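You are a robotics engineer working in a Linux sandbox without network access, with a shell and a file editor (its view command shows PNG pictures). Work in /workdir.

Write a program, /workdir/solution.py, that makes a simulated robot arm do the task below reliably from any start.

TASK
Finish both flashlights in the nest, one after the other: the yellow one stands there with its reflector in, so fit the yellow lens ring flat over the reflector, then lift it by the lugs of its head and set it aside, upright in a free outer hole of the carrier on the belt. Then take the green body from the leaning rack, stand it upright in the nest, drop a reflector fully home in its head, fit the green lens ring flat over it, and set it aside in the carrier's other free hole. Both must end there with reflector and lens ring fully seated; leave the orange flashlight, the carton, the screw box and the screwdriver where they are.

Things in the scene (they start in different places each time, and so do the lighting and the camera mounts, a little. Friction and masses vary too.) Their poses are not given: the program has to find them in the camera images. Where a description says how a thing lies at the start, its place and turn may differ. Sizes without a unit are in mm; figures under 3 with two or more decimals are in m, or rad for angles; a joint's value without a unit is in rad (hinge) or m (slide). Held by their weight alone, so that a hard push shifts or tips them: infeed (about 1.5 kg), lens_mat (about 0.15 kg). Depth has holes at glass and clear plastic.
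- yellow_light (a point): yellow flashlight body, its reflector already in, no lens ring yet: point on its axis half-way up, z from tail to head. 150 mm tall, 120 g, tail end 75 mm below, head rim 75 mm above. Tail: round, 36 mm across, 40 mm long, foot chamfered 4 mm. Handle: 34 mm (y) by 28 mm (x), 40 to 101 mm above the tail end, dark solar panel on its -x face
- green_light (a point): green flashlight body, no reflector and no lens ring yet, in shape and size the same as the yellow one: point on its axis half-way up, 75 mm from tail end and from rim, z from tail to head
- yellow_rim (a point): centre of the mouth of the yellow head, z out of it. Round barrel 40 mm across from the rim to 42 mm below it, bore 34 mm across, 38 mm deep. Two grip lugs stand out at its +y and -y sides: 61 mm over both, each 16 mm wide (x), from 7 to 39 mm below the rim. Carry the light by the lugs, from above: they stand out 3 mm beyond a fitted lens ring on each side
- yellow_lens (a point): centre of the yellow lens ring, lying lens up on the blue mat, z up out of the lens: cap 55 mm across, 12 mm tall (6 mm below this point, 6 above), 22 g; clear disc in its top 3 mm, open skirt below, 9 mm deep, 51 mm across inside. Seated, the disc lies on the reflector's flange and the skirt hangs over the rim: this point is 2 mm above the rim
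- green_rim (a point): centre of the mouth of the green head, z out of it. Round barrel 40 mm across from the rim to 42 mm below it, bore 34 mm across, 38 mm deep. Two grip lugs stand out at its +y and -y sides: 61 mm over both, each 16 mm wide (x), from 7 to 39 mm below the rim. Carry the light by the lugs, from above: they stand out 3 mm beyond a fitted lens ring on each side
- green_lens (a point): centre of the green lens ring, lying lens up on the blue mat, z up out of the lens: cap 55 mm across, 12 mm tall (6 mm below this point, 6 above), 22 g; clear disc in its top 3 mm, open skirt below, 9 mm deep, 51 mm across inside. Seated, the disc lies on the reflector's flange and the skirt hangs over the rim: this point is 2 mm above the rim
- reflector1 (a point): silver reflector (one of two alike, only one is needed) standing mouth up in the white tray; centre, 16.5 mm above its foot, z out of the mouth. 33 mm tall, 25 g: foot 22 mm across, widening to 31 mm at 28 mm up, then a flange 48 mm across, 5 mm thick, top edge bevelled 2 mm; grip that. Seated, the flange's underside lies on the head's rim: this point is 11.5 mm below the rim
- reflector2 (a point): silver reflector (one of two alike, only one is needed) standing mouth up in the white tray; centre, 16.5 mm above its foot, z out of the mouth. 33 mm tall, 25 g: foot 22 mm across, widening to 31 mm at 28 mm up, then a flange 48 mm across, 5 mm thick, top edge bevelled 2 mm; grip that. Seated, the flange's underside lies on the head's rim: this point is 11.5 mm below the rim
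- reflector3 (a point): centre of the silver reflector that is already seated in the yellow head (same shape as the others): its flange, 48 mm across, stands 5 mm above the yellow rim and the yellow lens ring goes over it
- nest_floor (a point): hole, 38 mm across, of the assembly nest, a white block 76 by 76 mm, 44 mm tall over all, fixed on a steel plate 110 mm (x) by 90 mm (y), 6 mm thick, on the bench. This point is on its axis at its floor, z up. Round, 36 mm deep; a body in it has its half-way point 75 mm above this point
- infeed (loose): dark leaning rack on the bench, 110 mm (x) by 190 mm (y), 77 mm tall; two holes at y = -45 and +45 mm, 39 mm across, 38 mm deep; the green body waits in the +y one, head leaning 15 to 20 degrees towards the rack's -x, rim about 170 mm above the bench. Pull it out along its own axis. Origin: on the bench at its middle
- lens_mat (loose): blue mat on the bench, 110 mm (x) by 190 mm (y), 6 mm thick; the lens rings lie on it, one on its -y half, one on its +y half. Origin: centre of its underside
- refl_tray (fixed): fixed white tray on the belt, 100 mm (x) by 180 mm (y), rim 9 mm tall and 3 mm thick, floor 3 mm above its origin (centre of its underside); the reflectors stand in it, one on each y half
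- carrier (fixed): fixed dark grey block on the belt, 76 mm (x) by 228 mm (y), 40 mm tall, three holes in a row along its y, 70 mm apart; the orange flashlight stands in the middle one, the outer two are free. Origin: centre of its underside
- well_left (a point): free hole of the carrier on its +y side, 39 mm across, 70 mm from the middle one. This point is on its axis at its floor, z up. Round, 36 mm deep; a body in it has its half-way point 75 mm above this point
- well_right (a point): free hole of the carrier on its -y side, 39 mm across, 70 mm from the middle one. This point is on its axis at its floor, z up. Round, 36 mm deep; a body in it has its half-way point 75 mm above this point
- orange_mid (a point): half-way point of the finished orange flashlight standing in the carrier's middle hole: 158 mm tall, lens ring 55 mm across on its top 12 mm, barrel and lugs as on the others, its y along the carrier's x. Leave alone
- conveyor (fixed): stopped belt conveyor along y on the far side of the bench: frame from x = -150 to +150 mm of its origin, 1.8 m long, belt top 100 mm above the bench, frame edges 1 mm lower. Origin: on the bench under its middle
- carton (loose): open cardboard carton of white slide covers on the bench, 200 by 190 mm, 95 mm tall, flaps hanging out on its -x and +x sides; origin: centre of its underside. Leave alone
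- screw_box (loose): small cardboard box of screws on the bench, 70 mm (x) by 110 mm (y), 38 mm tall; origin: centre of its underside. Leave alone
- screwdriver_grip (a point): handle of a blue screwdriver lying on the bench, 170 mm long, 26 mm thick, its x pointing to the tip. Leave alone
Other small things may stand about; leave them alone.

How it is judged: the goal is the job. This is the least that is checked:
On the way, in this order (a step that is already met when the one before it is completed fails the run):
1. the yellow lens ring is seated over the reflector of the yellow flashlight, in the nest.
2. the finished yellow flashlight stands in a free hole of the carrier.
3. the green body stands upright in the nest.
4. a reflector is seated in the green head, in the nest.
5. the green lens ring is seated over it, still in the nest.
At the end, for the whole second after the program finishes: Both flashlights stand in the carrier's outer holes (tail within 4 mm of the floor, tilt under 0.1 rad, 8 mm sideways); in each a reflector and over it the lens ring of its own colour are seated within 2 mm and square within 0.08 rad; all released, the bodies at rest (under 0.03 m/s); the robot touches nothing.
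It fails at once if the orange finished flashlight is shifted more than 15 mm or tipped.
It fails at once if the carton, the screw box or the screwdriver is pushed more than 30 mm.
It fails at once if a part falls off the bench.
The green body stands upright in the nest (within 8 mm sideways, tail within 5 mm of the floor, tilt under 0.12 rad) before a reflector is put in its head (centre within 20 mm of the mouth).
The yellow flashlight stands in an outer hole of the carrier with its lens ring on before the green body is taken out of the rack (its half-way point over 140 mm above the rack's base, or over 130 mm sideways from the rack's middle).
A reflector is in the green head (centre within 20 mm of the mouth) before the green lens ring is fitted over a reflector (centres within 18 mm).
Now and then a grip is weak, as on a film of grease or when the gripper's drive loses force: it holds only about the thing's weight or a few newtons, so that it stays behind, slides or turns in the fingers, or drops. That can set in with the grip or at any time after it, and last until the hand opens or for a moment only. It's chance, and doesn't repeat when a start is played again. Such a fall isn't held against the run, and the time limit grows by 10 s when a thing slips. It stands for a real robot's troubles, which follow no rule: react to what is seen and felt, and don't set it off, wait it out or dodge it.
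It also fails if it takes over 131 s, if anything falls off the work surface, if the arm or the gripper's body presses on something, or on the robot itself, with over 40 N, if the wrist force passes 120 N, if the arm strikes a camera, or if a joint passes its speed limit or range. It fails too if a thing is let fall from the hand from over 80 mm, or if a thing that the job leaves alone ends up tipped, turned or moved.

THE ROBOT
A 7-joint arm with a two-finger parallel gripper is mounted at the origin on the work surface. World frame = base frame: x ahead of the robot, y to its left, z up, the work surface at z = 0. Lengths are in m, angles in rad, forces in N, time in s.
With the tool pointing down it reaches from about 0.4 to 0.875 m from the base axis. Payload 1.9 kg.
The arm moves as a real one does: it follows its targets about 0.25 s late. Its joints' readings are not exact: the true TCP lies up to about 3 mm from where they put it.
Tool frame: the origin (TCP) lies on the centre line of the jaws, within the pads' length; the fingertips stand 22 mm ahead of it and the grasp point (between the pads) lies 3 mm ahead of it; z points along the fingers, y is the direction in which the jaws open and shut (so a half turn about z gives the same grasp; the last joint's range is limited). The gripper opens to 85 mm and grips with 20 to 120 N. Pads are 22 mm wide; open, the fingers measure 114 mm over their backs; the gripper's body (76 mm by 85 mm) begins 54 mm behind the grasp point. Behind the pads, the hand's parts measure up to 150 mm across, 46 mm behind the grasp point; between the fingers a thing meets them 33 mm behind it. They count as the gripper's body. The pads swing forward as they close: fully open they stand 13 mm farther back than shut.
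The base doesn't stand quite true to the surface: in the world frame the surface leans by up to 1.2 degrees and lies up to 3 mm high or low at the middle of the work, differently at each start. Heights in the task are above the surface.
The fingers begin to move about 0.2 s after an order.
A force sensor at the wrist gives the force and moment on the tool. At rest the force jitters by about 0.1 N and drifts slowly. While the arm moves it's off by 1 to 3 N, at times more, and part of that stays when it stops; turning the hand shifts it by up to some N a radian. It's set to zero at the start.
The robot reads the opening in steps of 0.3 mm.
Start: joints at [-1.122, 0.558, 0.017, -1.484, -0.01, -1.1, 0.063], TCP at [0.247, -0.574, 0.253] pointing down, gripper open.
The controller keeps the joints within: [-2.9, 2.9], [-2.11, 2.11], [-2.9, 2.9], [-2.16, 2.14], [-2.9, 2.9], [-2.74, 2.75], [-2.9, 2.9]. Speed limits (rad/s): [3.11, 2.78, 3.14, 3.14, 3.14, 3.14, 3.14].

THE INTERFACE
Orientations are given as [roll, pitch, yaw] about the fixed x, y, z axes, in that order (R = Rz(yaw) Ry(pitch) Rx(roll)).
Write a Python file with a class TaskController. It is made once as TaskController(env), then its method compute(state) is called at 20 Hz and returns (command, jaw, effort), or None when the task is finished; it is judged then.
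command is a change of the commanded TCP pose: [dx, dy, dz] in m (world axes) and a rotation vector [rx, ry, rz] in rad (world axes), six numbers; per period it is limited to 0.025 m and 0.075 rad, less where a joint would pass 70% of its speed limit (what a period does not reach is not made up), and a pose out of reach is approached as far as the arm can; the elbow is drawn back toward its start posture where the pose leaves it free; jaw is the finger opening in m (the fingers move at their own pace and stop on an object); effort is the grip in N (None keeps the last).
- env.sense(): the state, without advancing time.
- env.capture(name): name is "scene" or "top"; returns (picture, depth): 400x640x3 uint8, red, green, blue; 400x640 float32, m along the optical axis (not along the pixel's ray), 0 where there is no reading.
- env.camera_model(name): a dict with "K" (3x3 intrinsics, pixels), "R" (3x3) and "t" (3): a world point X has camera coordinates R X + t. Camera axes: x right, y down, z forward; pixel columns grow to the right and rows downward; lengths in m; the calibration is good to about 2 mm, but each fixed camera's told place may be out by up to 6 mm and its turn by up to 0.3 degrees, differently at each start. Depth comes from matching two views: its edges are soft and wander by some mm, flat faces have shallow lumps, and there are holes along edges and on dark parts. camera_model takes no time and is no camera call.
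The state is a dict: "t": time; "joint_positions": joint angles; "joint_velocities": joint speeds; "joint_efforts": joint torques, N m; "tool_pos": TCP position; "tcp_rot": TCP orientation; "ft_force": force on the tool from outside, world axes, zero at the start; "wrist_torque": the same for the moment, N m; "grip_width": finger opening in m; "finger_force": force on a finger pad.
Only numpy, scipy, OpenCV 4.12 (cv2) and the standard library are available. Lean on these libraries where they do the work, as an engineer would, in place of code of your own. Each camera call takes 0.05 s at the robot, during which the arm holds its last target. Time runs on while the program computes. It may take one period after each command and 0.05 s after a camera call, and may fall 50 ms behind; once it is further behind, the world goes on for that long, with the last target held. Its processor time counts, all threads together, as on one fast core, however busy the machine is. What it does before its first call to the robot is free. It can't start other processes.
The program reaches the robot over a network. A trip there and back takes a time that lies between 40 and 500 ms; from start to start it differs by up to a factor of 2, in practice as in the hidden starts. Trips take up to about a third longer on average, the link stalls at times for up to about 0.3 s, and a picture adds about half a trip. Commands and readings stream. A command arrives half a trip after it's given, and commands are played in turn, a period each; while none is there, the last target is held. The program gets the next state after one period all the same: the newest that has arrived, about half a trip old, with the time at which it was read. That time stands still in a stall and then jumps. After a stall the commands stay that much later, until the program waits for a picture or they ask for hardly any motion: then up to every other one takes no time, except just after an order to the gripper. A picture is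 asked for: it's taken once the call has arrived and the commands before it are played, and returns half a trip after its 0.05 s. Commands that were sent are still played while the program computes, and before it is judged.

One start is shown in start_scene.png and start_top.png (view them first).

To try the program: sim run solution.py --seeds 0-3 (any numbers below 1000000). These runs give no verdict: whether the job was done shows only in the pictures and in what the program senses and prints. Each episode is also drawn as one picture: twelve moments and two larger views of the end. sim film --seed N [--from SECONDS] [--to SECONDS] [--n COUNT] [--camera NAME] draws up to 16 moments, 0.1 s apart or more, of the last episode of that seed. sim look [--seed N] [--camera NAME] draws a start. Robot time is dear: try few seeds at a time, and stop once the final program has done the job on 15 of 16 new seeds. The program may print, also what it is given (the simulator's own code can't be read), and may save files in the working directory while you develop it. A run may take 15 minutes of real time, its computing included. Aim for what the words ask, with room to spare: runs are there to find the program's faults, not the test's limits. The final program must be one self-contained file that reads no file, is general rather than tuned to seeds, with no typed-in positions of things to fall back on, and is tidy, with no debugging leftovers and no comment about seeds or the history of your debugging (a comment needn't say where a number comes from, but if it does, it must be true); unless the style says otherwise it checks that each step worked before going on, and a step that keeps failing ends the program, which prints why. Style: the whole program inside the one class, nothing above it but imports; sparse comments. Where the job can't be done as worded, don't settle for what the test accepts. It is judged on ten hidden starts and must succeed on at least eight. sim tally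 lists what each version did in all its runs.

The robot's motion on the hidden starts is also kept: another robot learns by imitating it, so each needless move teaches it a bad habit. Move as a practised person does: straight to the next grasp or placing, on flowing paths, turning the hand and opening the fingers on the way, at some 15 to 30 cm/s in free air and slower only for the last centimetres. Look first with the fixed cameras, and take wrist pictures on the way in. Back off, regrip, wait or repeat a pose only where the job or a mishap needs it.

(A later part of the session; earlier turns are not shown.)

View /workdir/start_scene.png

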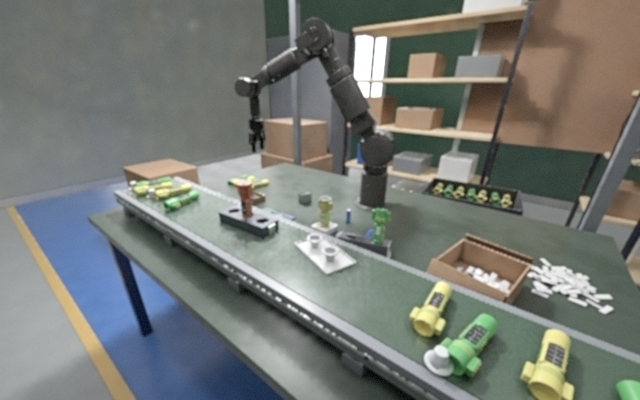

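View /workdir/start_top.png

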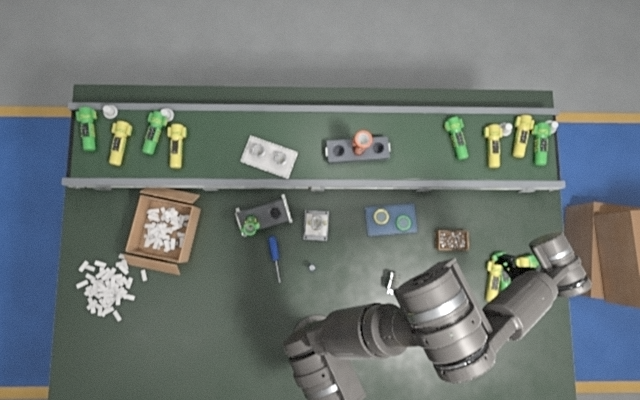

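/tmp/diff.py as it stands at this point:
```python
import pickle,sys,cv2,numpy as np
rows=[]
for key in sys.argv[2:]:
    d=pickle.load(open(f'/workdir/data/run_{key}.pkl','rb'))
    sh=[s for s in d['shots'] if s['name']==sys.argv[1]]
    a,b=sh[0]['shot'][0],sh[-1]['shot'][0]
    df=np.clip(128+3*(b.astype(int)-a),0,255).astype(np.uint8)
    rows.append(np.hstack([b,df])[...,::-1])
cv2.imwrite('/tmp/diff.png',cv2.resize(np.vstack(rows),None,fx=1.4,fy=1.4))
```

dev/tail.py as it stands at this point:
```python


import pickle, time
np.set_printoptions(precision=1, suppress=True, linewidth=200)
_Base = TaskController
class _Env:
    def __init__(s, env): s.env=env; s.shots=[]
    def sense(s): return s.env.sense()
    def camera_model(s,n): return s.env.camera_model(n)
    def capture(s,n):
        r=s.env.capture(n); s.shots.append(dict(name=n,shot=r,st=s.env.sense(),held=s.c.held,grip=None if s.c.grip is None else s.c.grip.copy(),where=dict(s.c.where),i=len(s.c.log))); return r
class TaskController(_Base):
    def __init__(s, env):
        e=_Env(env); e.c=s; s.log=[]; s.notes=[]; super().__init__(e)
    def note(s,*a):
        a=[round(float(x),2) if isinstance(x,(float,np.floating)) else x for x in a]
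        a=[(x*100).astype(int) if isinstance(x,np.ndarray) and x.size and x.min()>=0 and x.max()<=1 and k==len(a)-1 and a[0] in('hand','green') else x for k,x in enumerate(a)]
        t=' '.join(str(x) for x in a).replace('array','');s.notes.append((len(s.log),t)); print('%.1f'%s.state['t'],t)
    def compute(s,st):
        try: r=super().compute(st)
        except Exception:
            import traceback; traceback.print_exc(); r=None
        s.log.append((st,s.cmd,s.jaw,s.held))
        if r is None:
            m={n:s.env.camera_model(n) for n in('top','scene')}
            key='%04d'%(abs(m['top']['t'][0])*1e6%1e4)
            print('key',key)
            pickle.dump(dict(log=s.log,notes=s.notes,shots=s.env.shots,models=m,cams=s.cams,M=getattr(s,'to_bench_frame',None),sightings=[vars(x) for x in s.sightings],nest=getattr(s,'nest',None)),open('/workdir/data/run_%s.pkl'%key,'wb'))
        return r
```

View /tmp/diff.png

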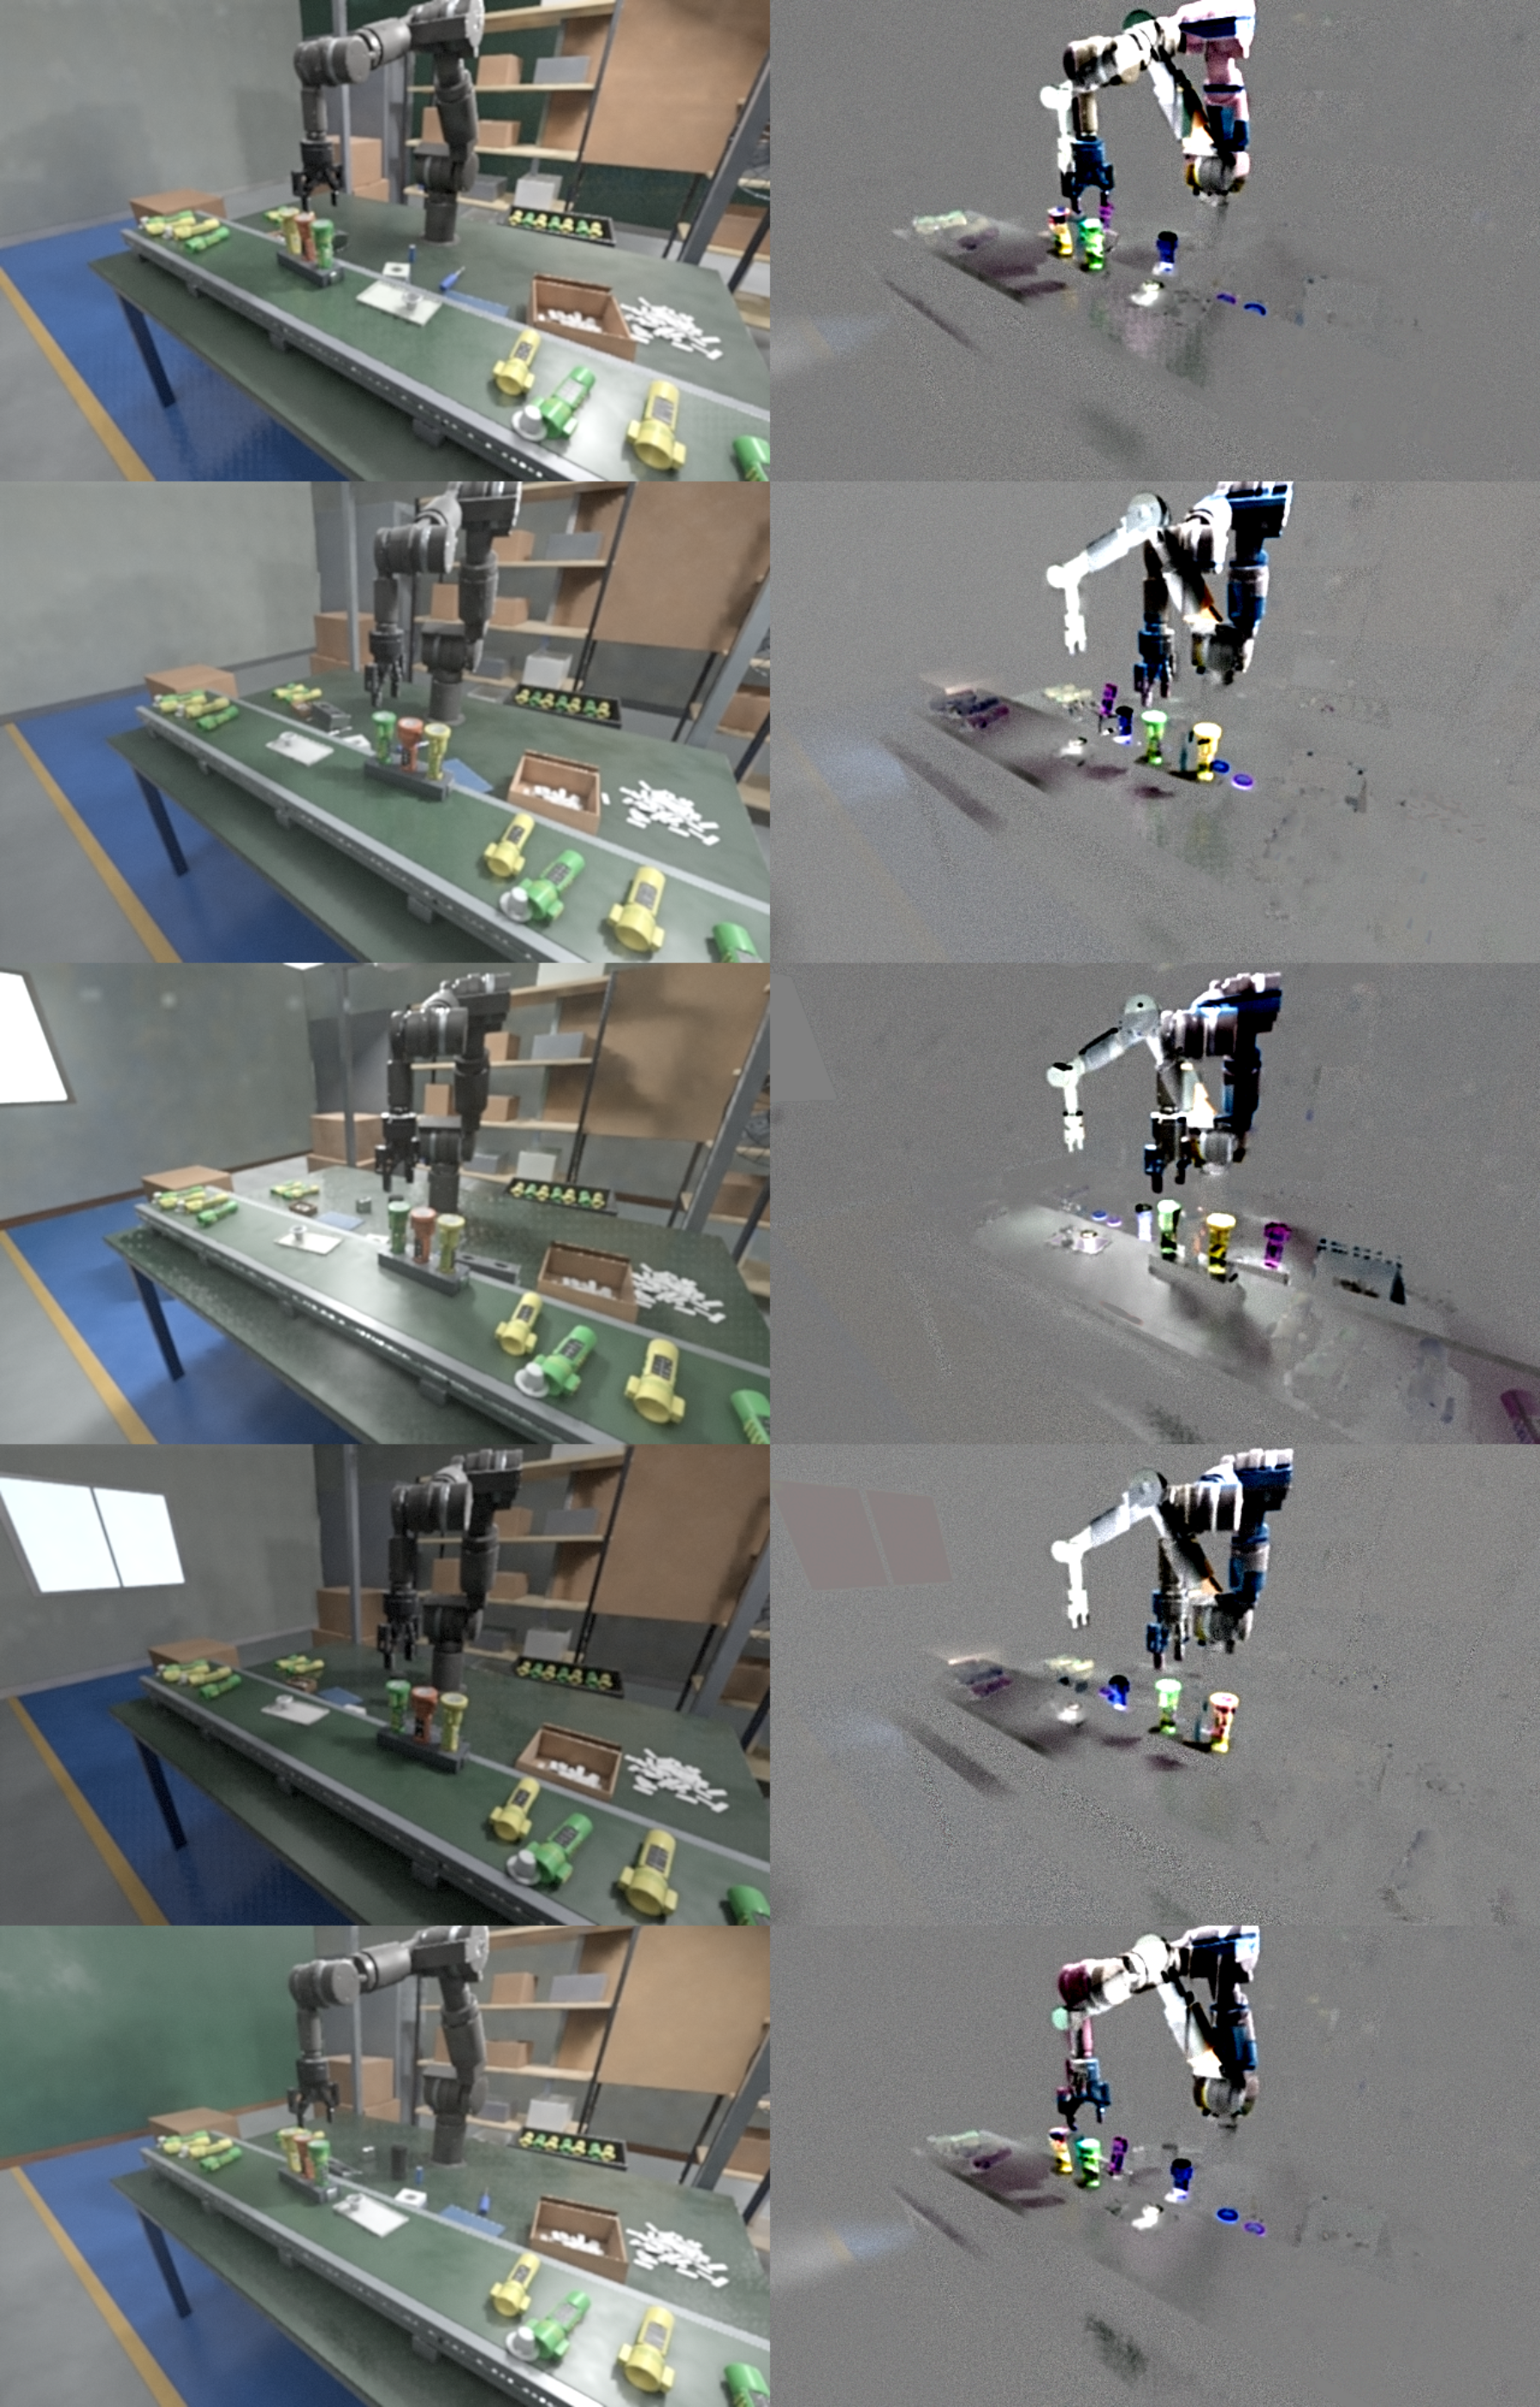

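```bash
cd /workdir && cat > /tmp/f.py <<'E'
import pickle,glob,numpy as np
np.set_printoptions(precision=0,suppress=True,linewidth=200)
for f in sorted(glob.glob('data/run_*.pkl')):
    d=pickle.load(open(f,'rb')); L=d['log']
    F=np.array([l[0]['ft_force'] for l in L]); held=[l[3] for l in L]
    out=[]
    for i in range(1,len(L)):
        if held[i] and not held[i-1]:
            b=np.median(F[max(i-22,0):i-14],axis=0); w=F[i-14:i+30]-b; k=np.linalg.norm(w,axis=1).argmax()
            out.append(f'{held[i][:1]}{"r" if "ring" in held[i] else ""} {w[k]}@{k-14}')
    print(f[-8:-4],' | '.join(out))
E
python3 /tmp/f.py
```

```text
0784 yr [ 1.  2. 10.]@-1 | y [-1.  2. 29.]@-1 | g [-2.  3. 15.]@1 | r [-4.  4. 22.]@14 | gr [ 1. -3. 11.]@-1 | g [-1.  1. 28.]@12
2034 yr [ 5. -2. 17.]@0 | y [ 0.  1. 16.]@-1 | g [-5. -7. 28.]@7 | r [-9. -2. 36.]@7 | gr [-2. -7. 26.]@3 | g [-1. -1. 24.]@11
2575 yr [ 1.  2. 20.]@3 | y [-0. -3. 25.]@13 | g [-3.  1. 17.]@10 | r [-6.  0. 23.]@15 | gr [-3. -2. 14.]@0 | g [-1. -2. 23.]@0
2716 yr [-2. -4. 22.]@10 | y [-7.  8. 59.]@10 | g [-1.  4. 23.]@4 | r [-4.  2. 22.]@12 | gr [-3.  1. 16.]@5 | g [-2.  1. 42.]@10
2843 yr [0. 1. 6.]@-1 | yr [ 3. -1. 13.]@-1 | y [ 0.  2. 15.]@-1 | y [-2.  5. 44.]@2 | g [ 4.  1. -2.]@18 | r [-7.  5. 28.]@11
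2863 yr [-3. -1. 21.]@-1 | y [-2. -0. 35.]@10 | g [-0.  2.  6.]@-1 | g [-0. -3.  6.]@8 | r [-5.  3. 22.]@13 | gr [ 2.  2. 14.]@10 | gr [-4. -0. 30.]@10 | g [-2.  2. 22.]@-2
3124 yr [-2.  3. 12.]@2 | y [ 1.  4. 19.]@-1 | g [-3. -1.  7.]@5 | r [-8.  1. 33.]@13 | gr [-3.  4. 19.]@0 | g [-2. -0. 22.]@3
4299 yr [ 2.  3. 16.]@1 | y [-1. -0. 25.]@9 | g [-2.  4. 18.]@-1 | r [-9.  2. 34.]@10 | gr [-2. -2. 12.]@-1 | g [-0.  0. 21.]@7
5820 yr [-2.  0. 21.]@7 | y [-2.  0. 38.]@13 | g [-2.  3. 13.]@11 | r [-3. -2. 19.]@14 | gr [-4. -2. 16.]@3 | g [-1.  2. 20.]@4
7146 yr [-4. -1. 34.]@9 | y [-4. -1. 48.]@10 | g [-1.  4. 21.]@-1 | r [-1.  2. 14.]@0 | gr [-1. -2. 21.]@0 | g [-1.  0. 29.]@3
7339 yr [-4. -1. 13.]@5 | y [-3.  4. 31.]@0 | g [-5.  4. 19.]@11 | r [-0. -4. 15.]@12 | gr [-5.  3. 42.]@8 | g [-1.  3. 30.]@5
7833 yr [-1.  3. 24.]@0 | y [-0.  0. 46.]@3 | g [-3.  3. 20.]@8 | r [-3.  1. 26.]@1 | gr [-4. -0. 27.]@0 | g [-0.  2. 44.]@1
8014 yr [ 3. -1. 13.]@-1 | yr [-2.  3. 25.]@0 | y [-1.  1. 31.]@3 | g [-1. -4. -2.]@11 | r [-6.  4. 28.]@5 | gr [-1.  3. 23.]@10 | g [-1.  0. 23.]@1
8374 yr [ 3. -2. 15.]@-1 | y [-1. -1. 25.]@6 | g [-3. -3.  5.]@-1 | r [-7.  4. 39.]@-1 | gr [-3. -5. 29.]@11 | g [-1.  3. 22.]@3
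```

```bash
cd /workdir && cat > /tmp/rk.py <<'E'
import pickle,glob,numpy as np,cv2
rows=[]
for f in sorted(glob.glob('data/run_*.pkl')):
    d=pickle.load(open(f,'rb'))
    sh=[s for s in d['shots'] if s['name']=='scene']
    g=[s['where']['green'] for s in sh if 'green' in s['where']][0]
    K,E=d['cams']['scene']; p=g@[0,-0.045,0,1]; p[2]=0.05
    c=E[:3,:3].T@(p[:3]-E[:3,3]); u,v=(K@c)[:2]/c[2]; u,v=int(u),int(v)
    a=sh[0]['shot'][0][v-25:v+25,u-45:u+45]; b=sh[-1]['shot'][0][v-25:v+25,u-45:u+45]
    im=np.hstack([a,b,np.clip(128+4*(b.astype(int)-a),0,255).astype(np.uint8)])[...,::-1]
    im=cv2.resize(im,None,fx=3.4,fy=3.4,interpolation=cv2.INTER_CUBIC); cv2.putText(im,f[-8:-4],(3,14),0,.5,(255,255,255)); rows.append(im)
cv2.imwrite('/tmp/diff.png',np.hstack([np.vstack(rows[:7]),np.vstack(rows[7:14])]))
E
python3 /tmp/rk.py
```

View /tmp/diff.png

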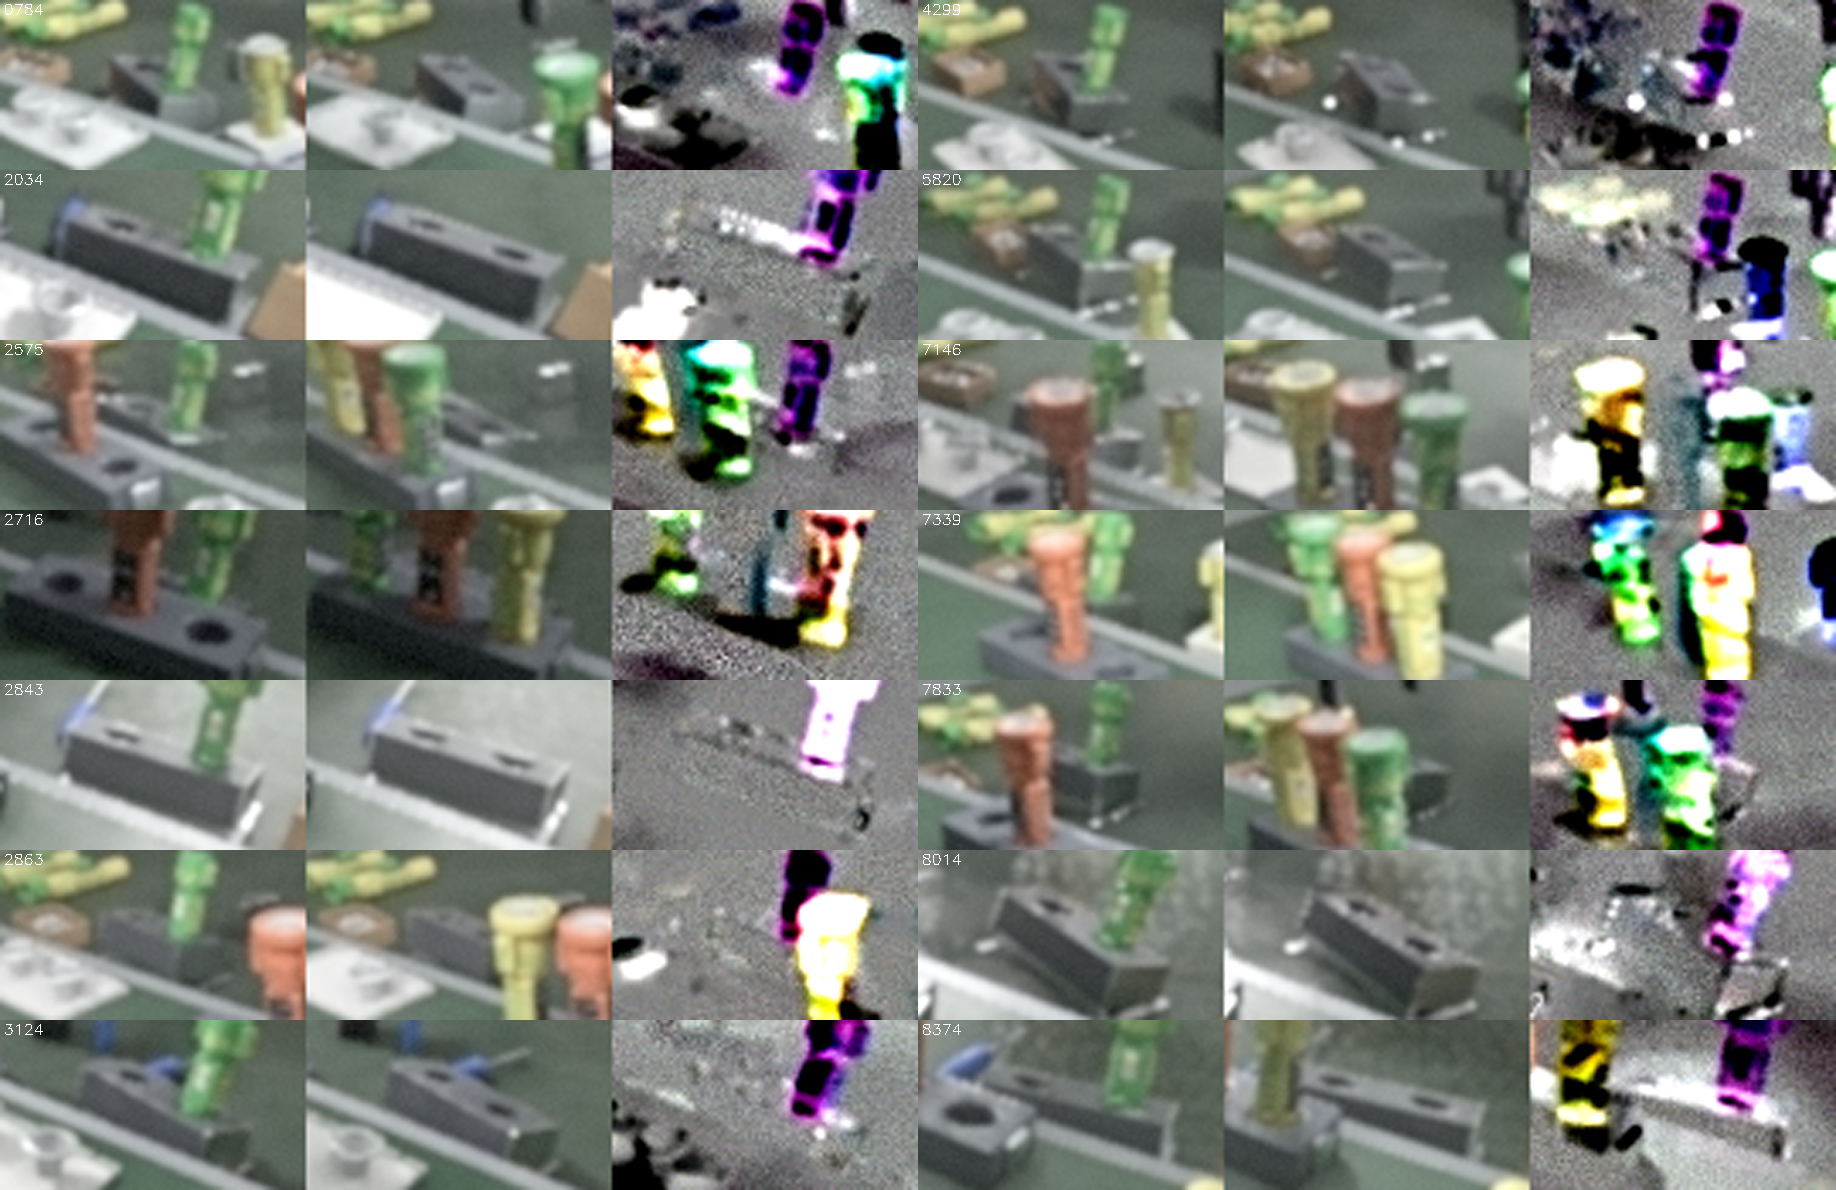

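```bash
cd /workdir && cat > /tmp/fl.py <<'E'
import pickle,glob,numpy as np,cv2
rows=[]
for key in ('2843','2863','8014'):
    d=pickle.load(open(f'data/run_{key}.pkl','rb'))
    sh=[s for s in d['shots'] if s['name']=='top']
    print(key,[round(s['st']['t'],1) for s in sh])
    a,b=[s['shot'][0][120:320,110:520] for s in (sh[0],sh[-1])]
    hp=lambda x:(x.astype(np.float32)+8)/(cv2.GaussianBlur(x.astype(np.float32),(0,0),6)+8)
    df=np.clip(128+400*cv2.GaussianBlur(hp(b)-hp(a),(0,0),.6),0,255).astype(np.uint8)
    rows.append(cv2.resize(np.hstack([b,df])[...,::-1],None,fx=2.3,fy=2.3,interpolation=cv2.INTER_CUBIC))
cv2.imwrite('/tmp/diff.png',np.vstack(rows))
for f in glob.glob('data/ex*.pkl'):
    d=pickle.load(open(f,'rb')); print(f,type(d), d.keys() if isinstance(d,dict) else len(d))
E
python3 /tmp/fl.py
```

View /tmp/diff.png

```text
2843 [0.3, 10.5, 27.2, 65.0, 72.1, 79.6, 86.6]
2863 [0.4, 32.0, 61.5, 76.1]
8014 [0.3, 11.6]
data/ex1_7746557.pkl <class 'dict'> dict_keys(['log', 'shots', 'cams'])
data/ex2_8576981.pkl <class 'dict'> dict_keys(['log', 'shots', 'cams'])
```

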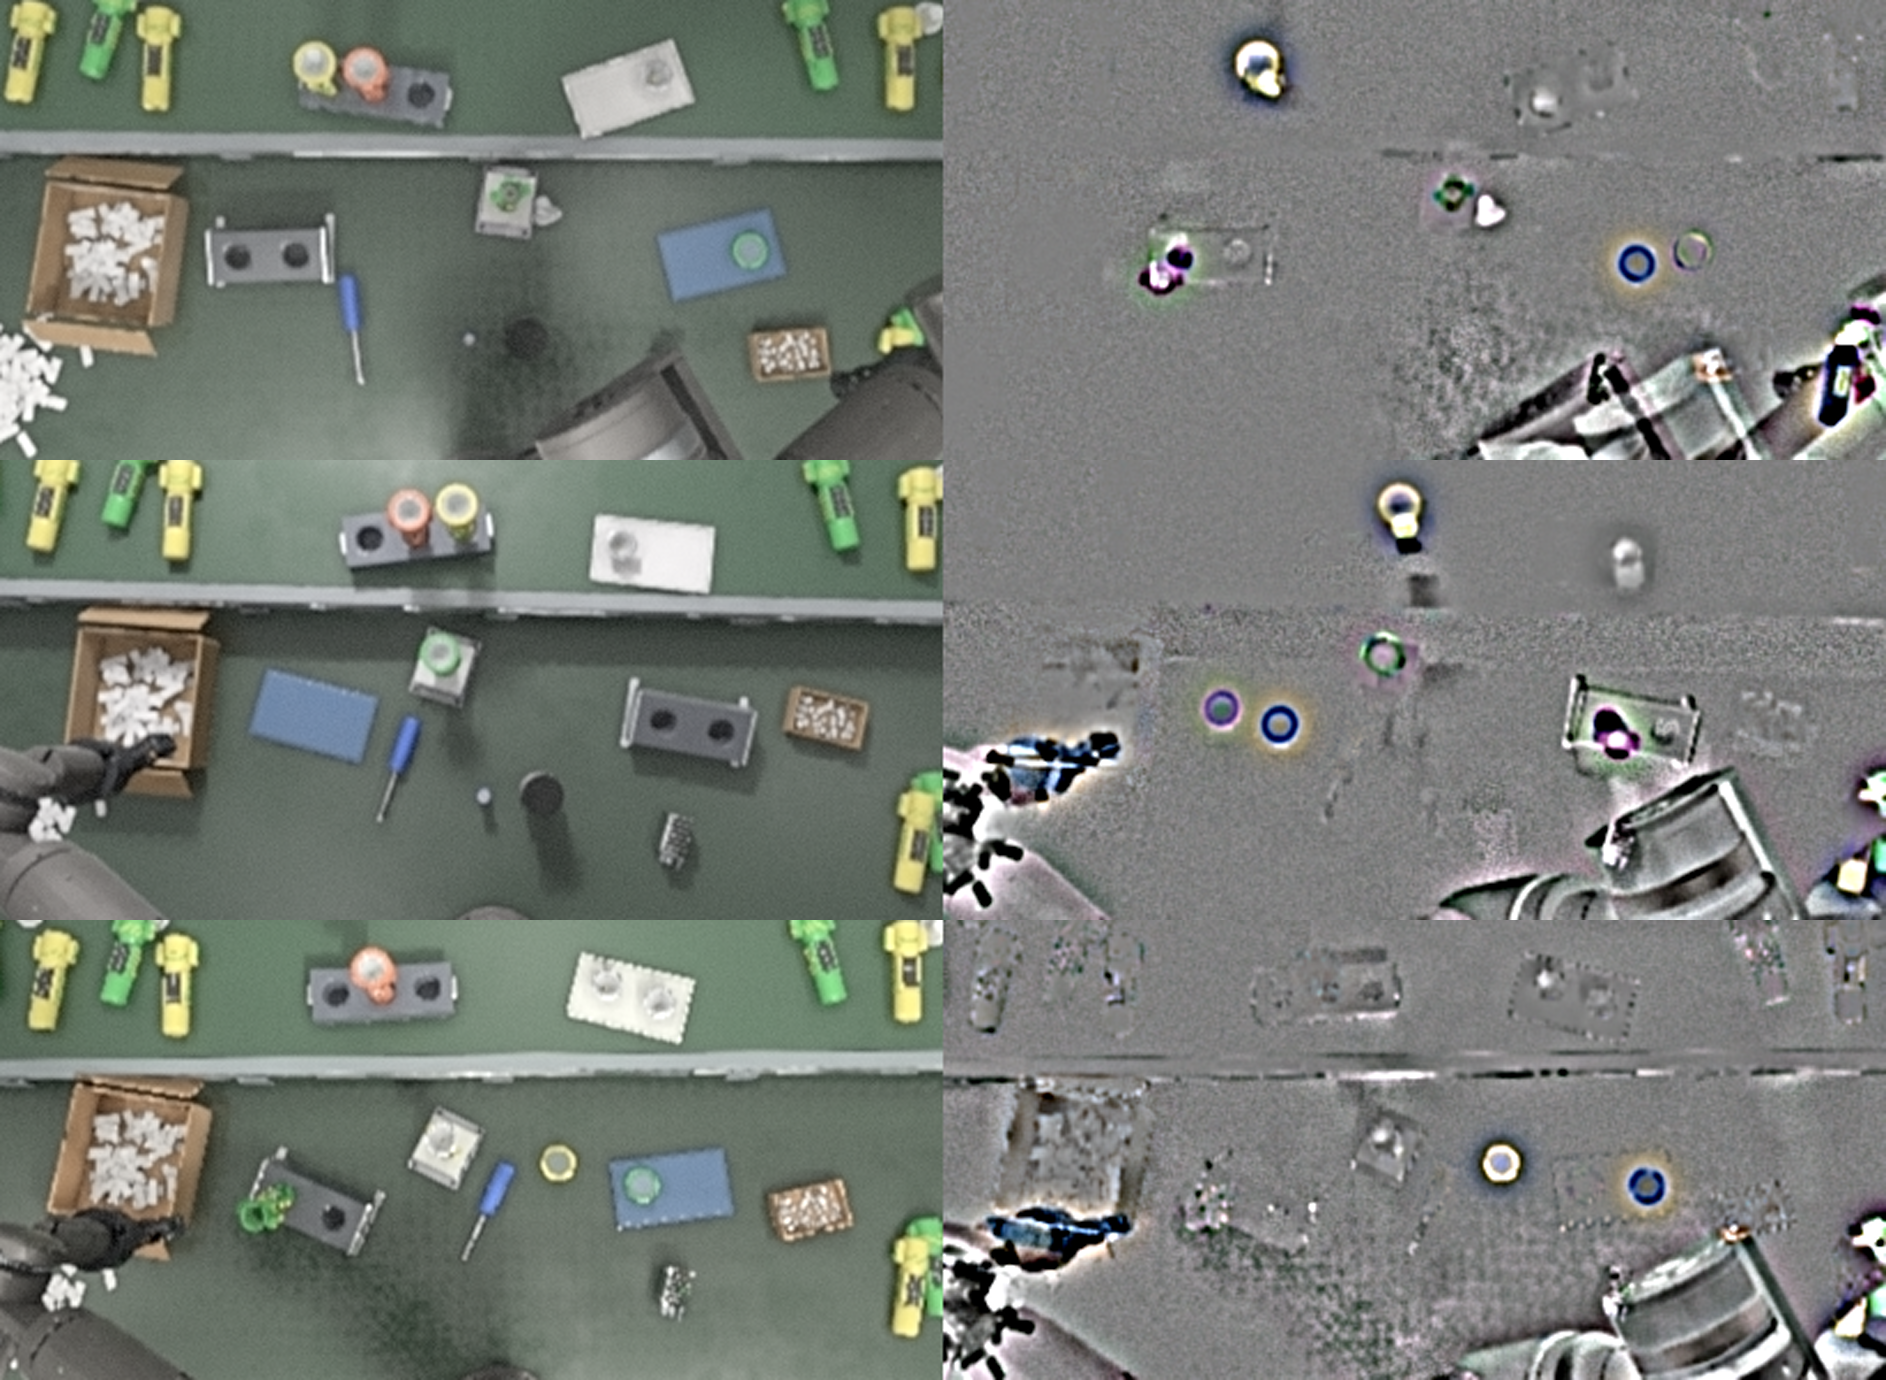

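```bash
cd /workdir && cat > /tmp/g.py <<'E'
import pickle,glob,numpy as np,matplotlib; matplotlib.use('Agg'); import matplotlib.pyplot as P
fs=sorted(glob.glob('data/run_*.pkl')); fig,ax=P.subplots(5,3,figsize=(18,14)); ax=ax.ravel()
for a,f in zip(ax,fs):
    d=pickle.load(open(f,'rb')); L=d['log']; held=[l[3] for l in L]
    i=held.index('green'); s=slice(i-25,i+50); t=np.array([l[0]['t'] for l in L[s]])
    F=np.array([l[0]['ft_force'] for l in L[s]]); F-=F[5]
    p=np.array([l[0]['tool_pos'] for l in L[s]]); w=np.array([l[0]['grip_width'] for l in L[s]])
    M=np.array([l[0]['wrist_torque'] for l in L[s]]); M-=M[5]
    a.plot(t,F); a.plot(t,(p[:,2]-p[25,2])*500,'k',t,(w-.061)*1e3,'k:'); a.plot(t,M[:,:2]*5,'--'); a.set_ylim(-15,30); a.set_title(f[-8:-4]); a.grid()
P.tight_layout(); P.savefig('/tmp/diff.png',dpi=90)
E
python3 /tmp/g.py || cat dev/plot.py
```

View /tmp/diff.png

```text
import pickle,sys,numpy as np,cv2
D=pickle.load(open(f'/workdir/data/run_{sys.argv[1]}.pkl','rb'));L=D['log']
t=np.array([l[0]['t'] for l in L]);t0,t1=(float(sys.argv[2]),float(sys.argv[3])) if len(sys.argv)>2 else (0,t[-1])
W=1900;img=np.full((1100,W,3),255,np.uint8);X=((t-t0)/(t1-t0)*W)
def pl(y,lo,hi,top,h,col):
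    p=np.c_[X,top+h-np.clip((np.array(y)-lo)/(hi-lo),0,1)*h].astype(np.int32);cv2.polylines(img,[p],False,col,1,cv2.LINE_AA)
for k in range(int(t0),int(t1)+1):
    x=int((k-t0)/(t1-t0)*W);cv2.line(img,(x,0),(x,1100),(230,230,230));cv2.putText(img,str(k),(x,12),0,.35,(0,0,0))
F=np.array([l[0]['ft_force'] for l in L]);P=np.array([l[0]['tool_pos'] for l in L]);C=np.array([l[1][:3,3] for l in L])
for v in range(-20,60,10):pl(F[:,0]*0+v,-20,60,20,480,(210,210,210))
for i,c in enumerate(((0,0,255),(0,160,0),(255,0,0))):pl(F[:,i],-20,60,20,480,c)
pl(P[:,2],0,.4,500,300,(255,0,0));pl(C[:,2],0,.4,500,300,(200,200,100))
pl(np.r_[0,np.linalg.norm(np.diff(C,axis=0),axis=1)*20],0,.4,500,300,(0,0,200))
pl([l[0]['grip_width'] for l in L],.03,.09,800,290,(0,0,0));pl([l[0]['finger_force'] for l in L],0,100,800,290,(200,0,200))
for i,s in D['notes']:
    if s.split()[0] in('picked','placed','mishap'):cv2.putText(img,s[:22],(int(X[min(i,len(X)-1)]),40+(i%5)*12),0,.4,(0,0,0))
cv2.imwrite('/workdir/pics/p.png',img)
Traceback (most recent call last):
  File "/tmp/g.py", line 1, in <module>
    import pickle,glob,numpy as np,matplotlib; matplotlib.use('Agg'); import matplotlib.pyplot as P
    ^^^^^^^^^^^^^^^^^^^^^^^^^^^^^^^^^^^^^^^^^
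ModuleNotFoundError: No module named 'matplotlib'
```

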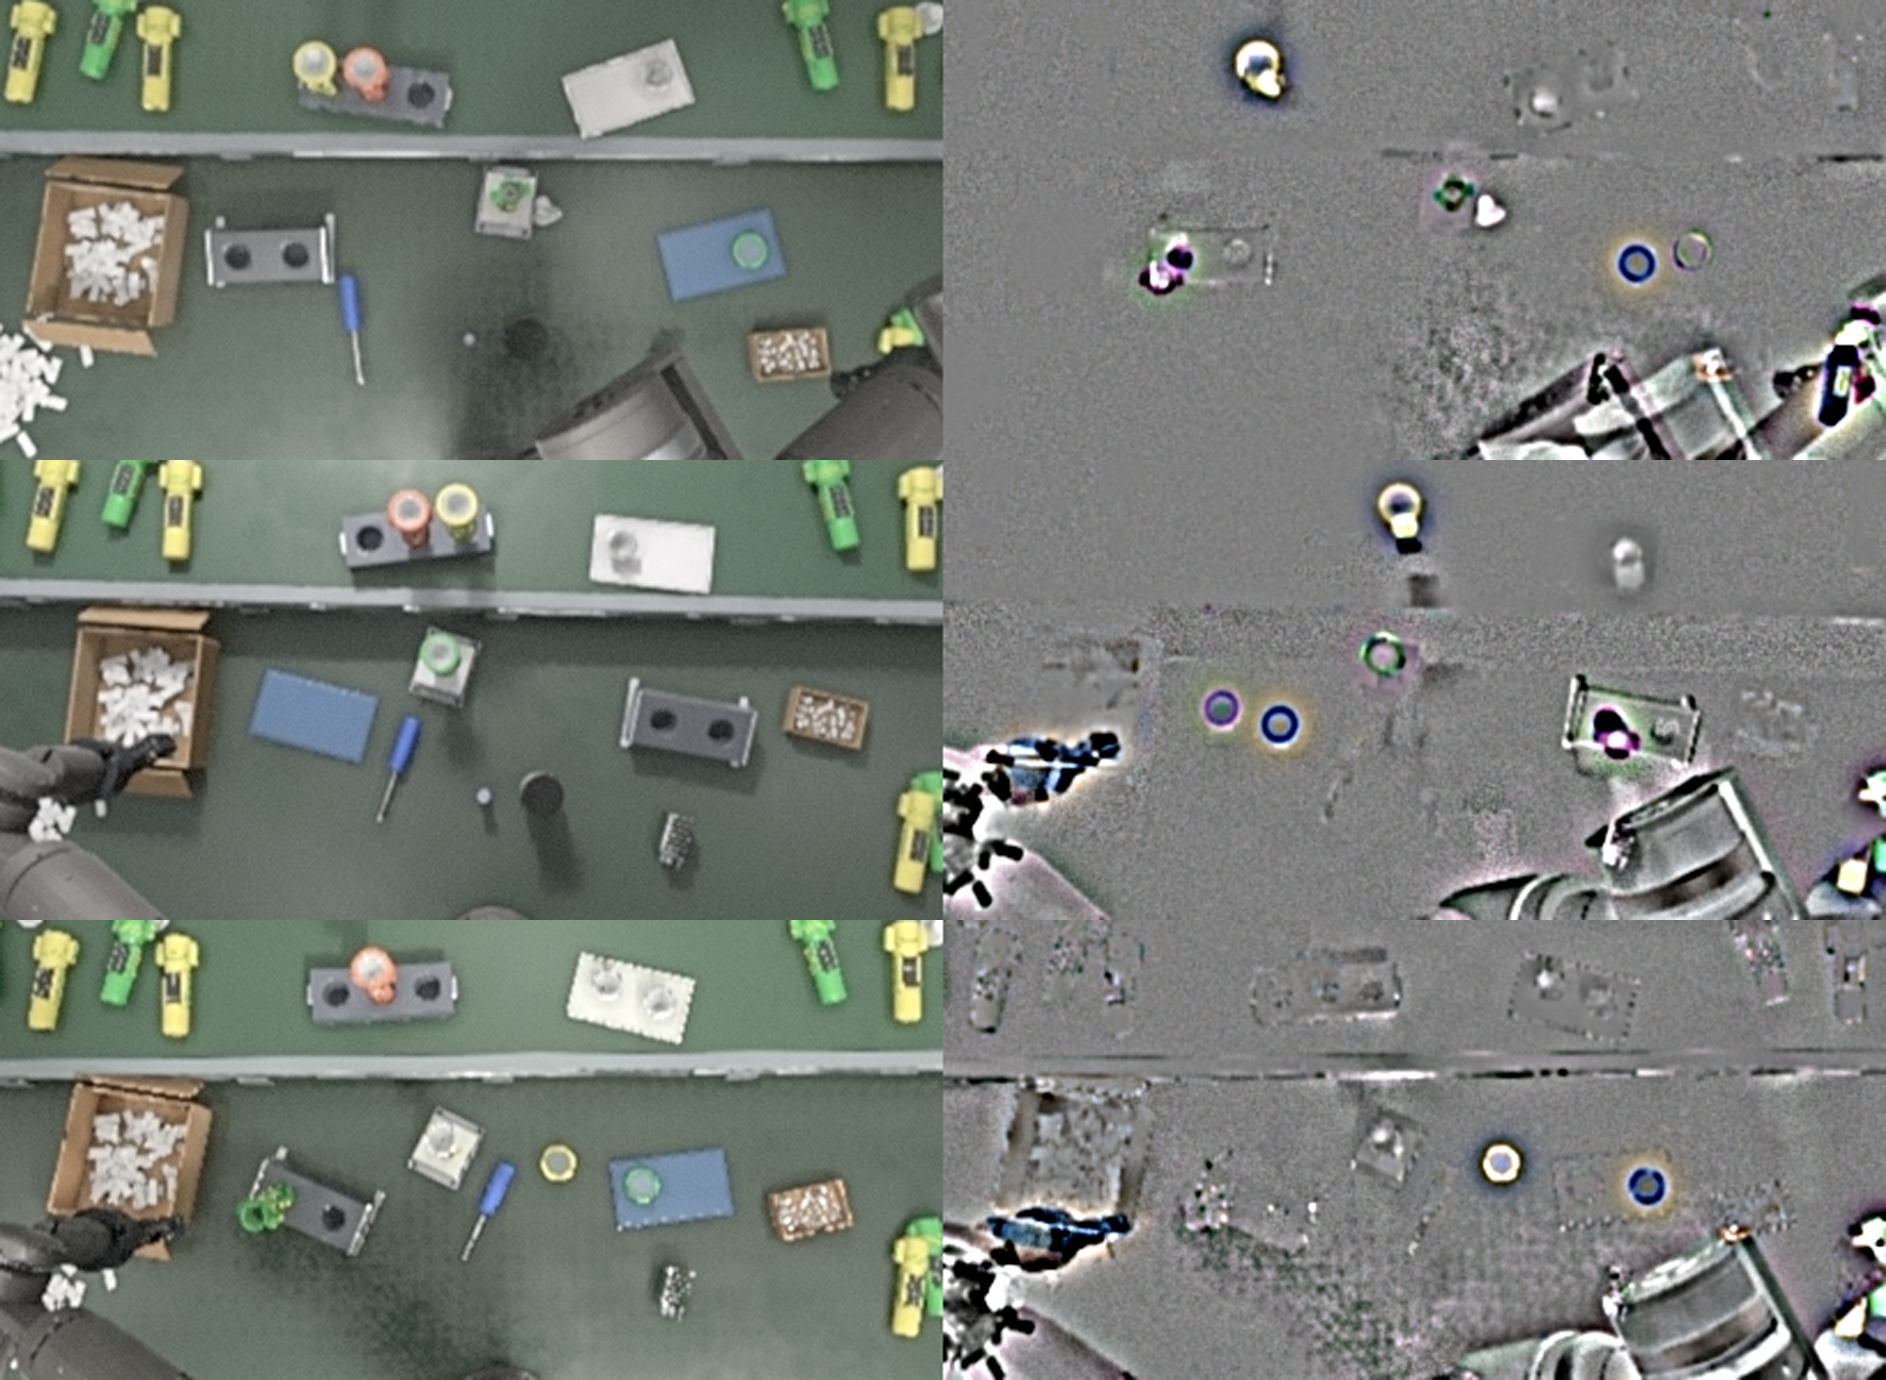

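```bash
cd /workdir && cat > /tmp/g.py <<'E'
import pickle,glob,numpy as np,cv2,sys
ims=[]
for f in sorted(glob.glob('data/run_*.pkl')) if len(sys.argv)<2 else ['data/run_%s.pkl'%k for k in sys.argv[1:]]:
    d=pickle.load(open(f,'rb')); L=d['log']; held=[l[3] for l in L]
    i=[k for k in range(1,len(L)) if held[k]=='green' and held[k-1]!='green' and L[k][1][0,3]<.45][-1]; s=slice(i-25,i+50); t=np.array([l[0]['t'] for l in L[s]])
    F=np.array([l[0]['ft_force'] for l in L[s]]); F-=F[5]
    p=np.array([l[0]['tool_pos'] for l in L[s]]); w=np.array([l[0]['grip_width'] for l in L[s]])
    im=np.full((270,600,3),255,np.uint8)
    def pl(y,c): cv2.polylines(im,[np.c_[(t-t[0])*130,180-6*np.array(y)].astype(np.int32)],False,c,1,cv2.LINE_AA)
    for v in (-10,-5,0,5,10,20): pl(t*0+v,(220,220,220))
    for k,c in enumerate(((0,0,255),(0,160,0),(255,0,0))): pl(F[:,k],c)
    pl((p[:,2]-p[25,2])*500,(0,0,0)); pl((w-.061)*1e3,(200,0,200)); cv2.putText(im,f[-8:-4],(3,14),0,.5,(0,0,0)); ims.append(im)
while len(ims)%3: ims.append(ims[0]*0)
cv2.imwrite('/tmp/diff.png',np.vstack([np.hstack(ims[k:k+3]) for k in range(0,len(ims),3)]))
E
python3 /tmp/g.py
```

View /tmp/diff.png

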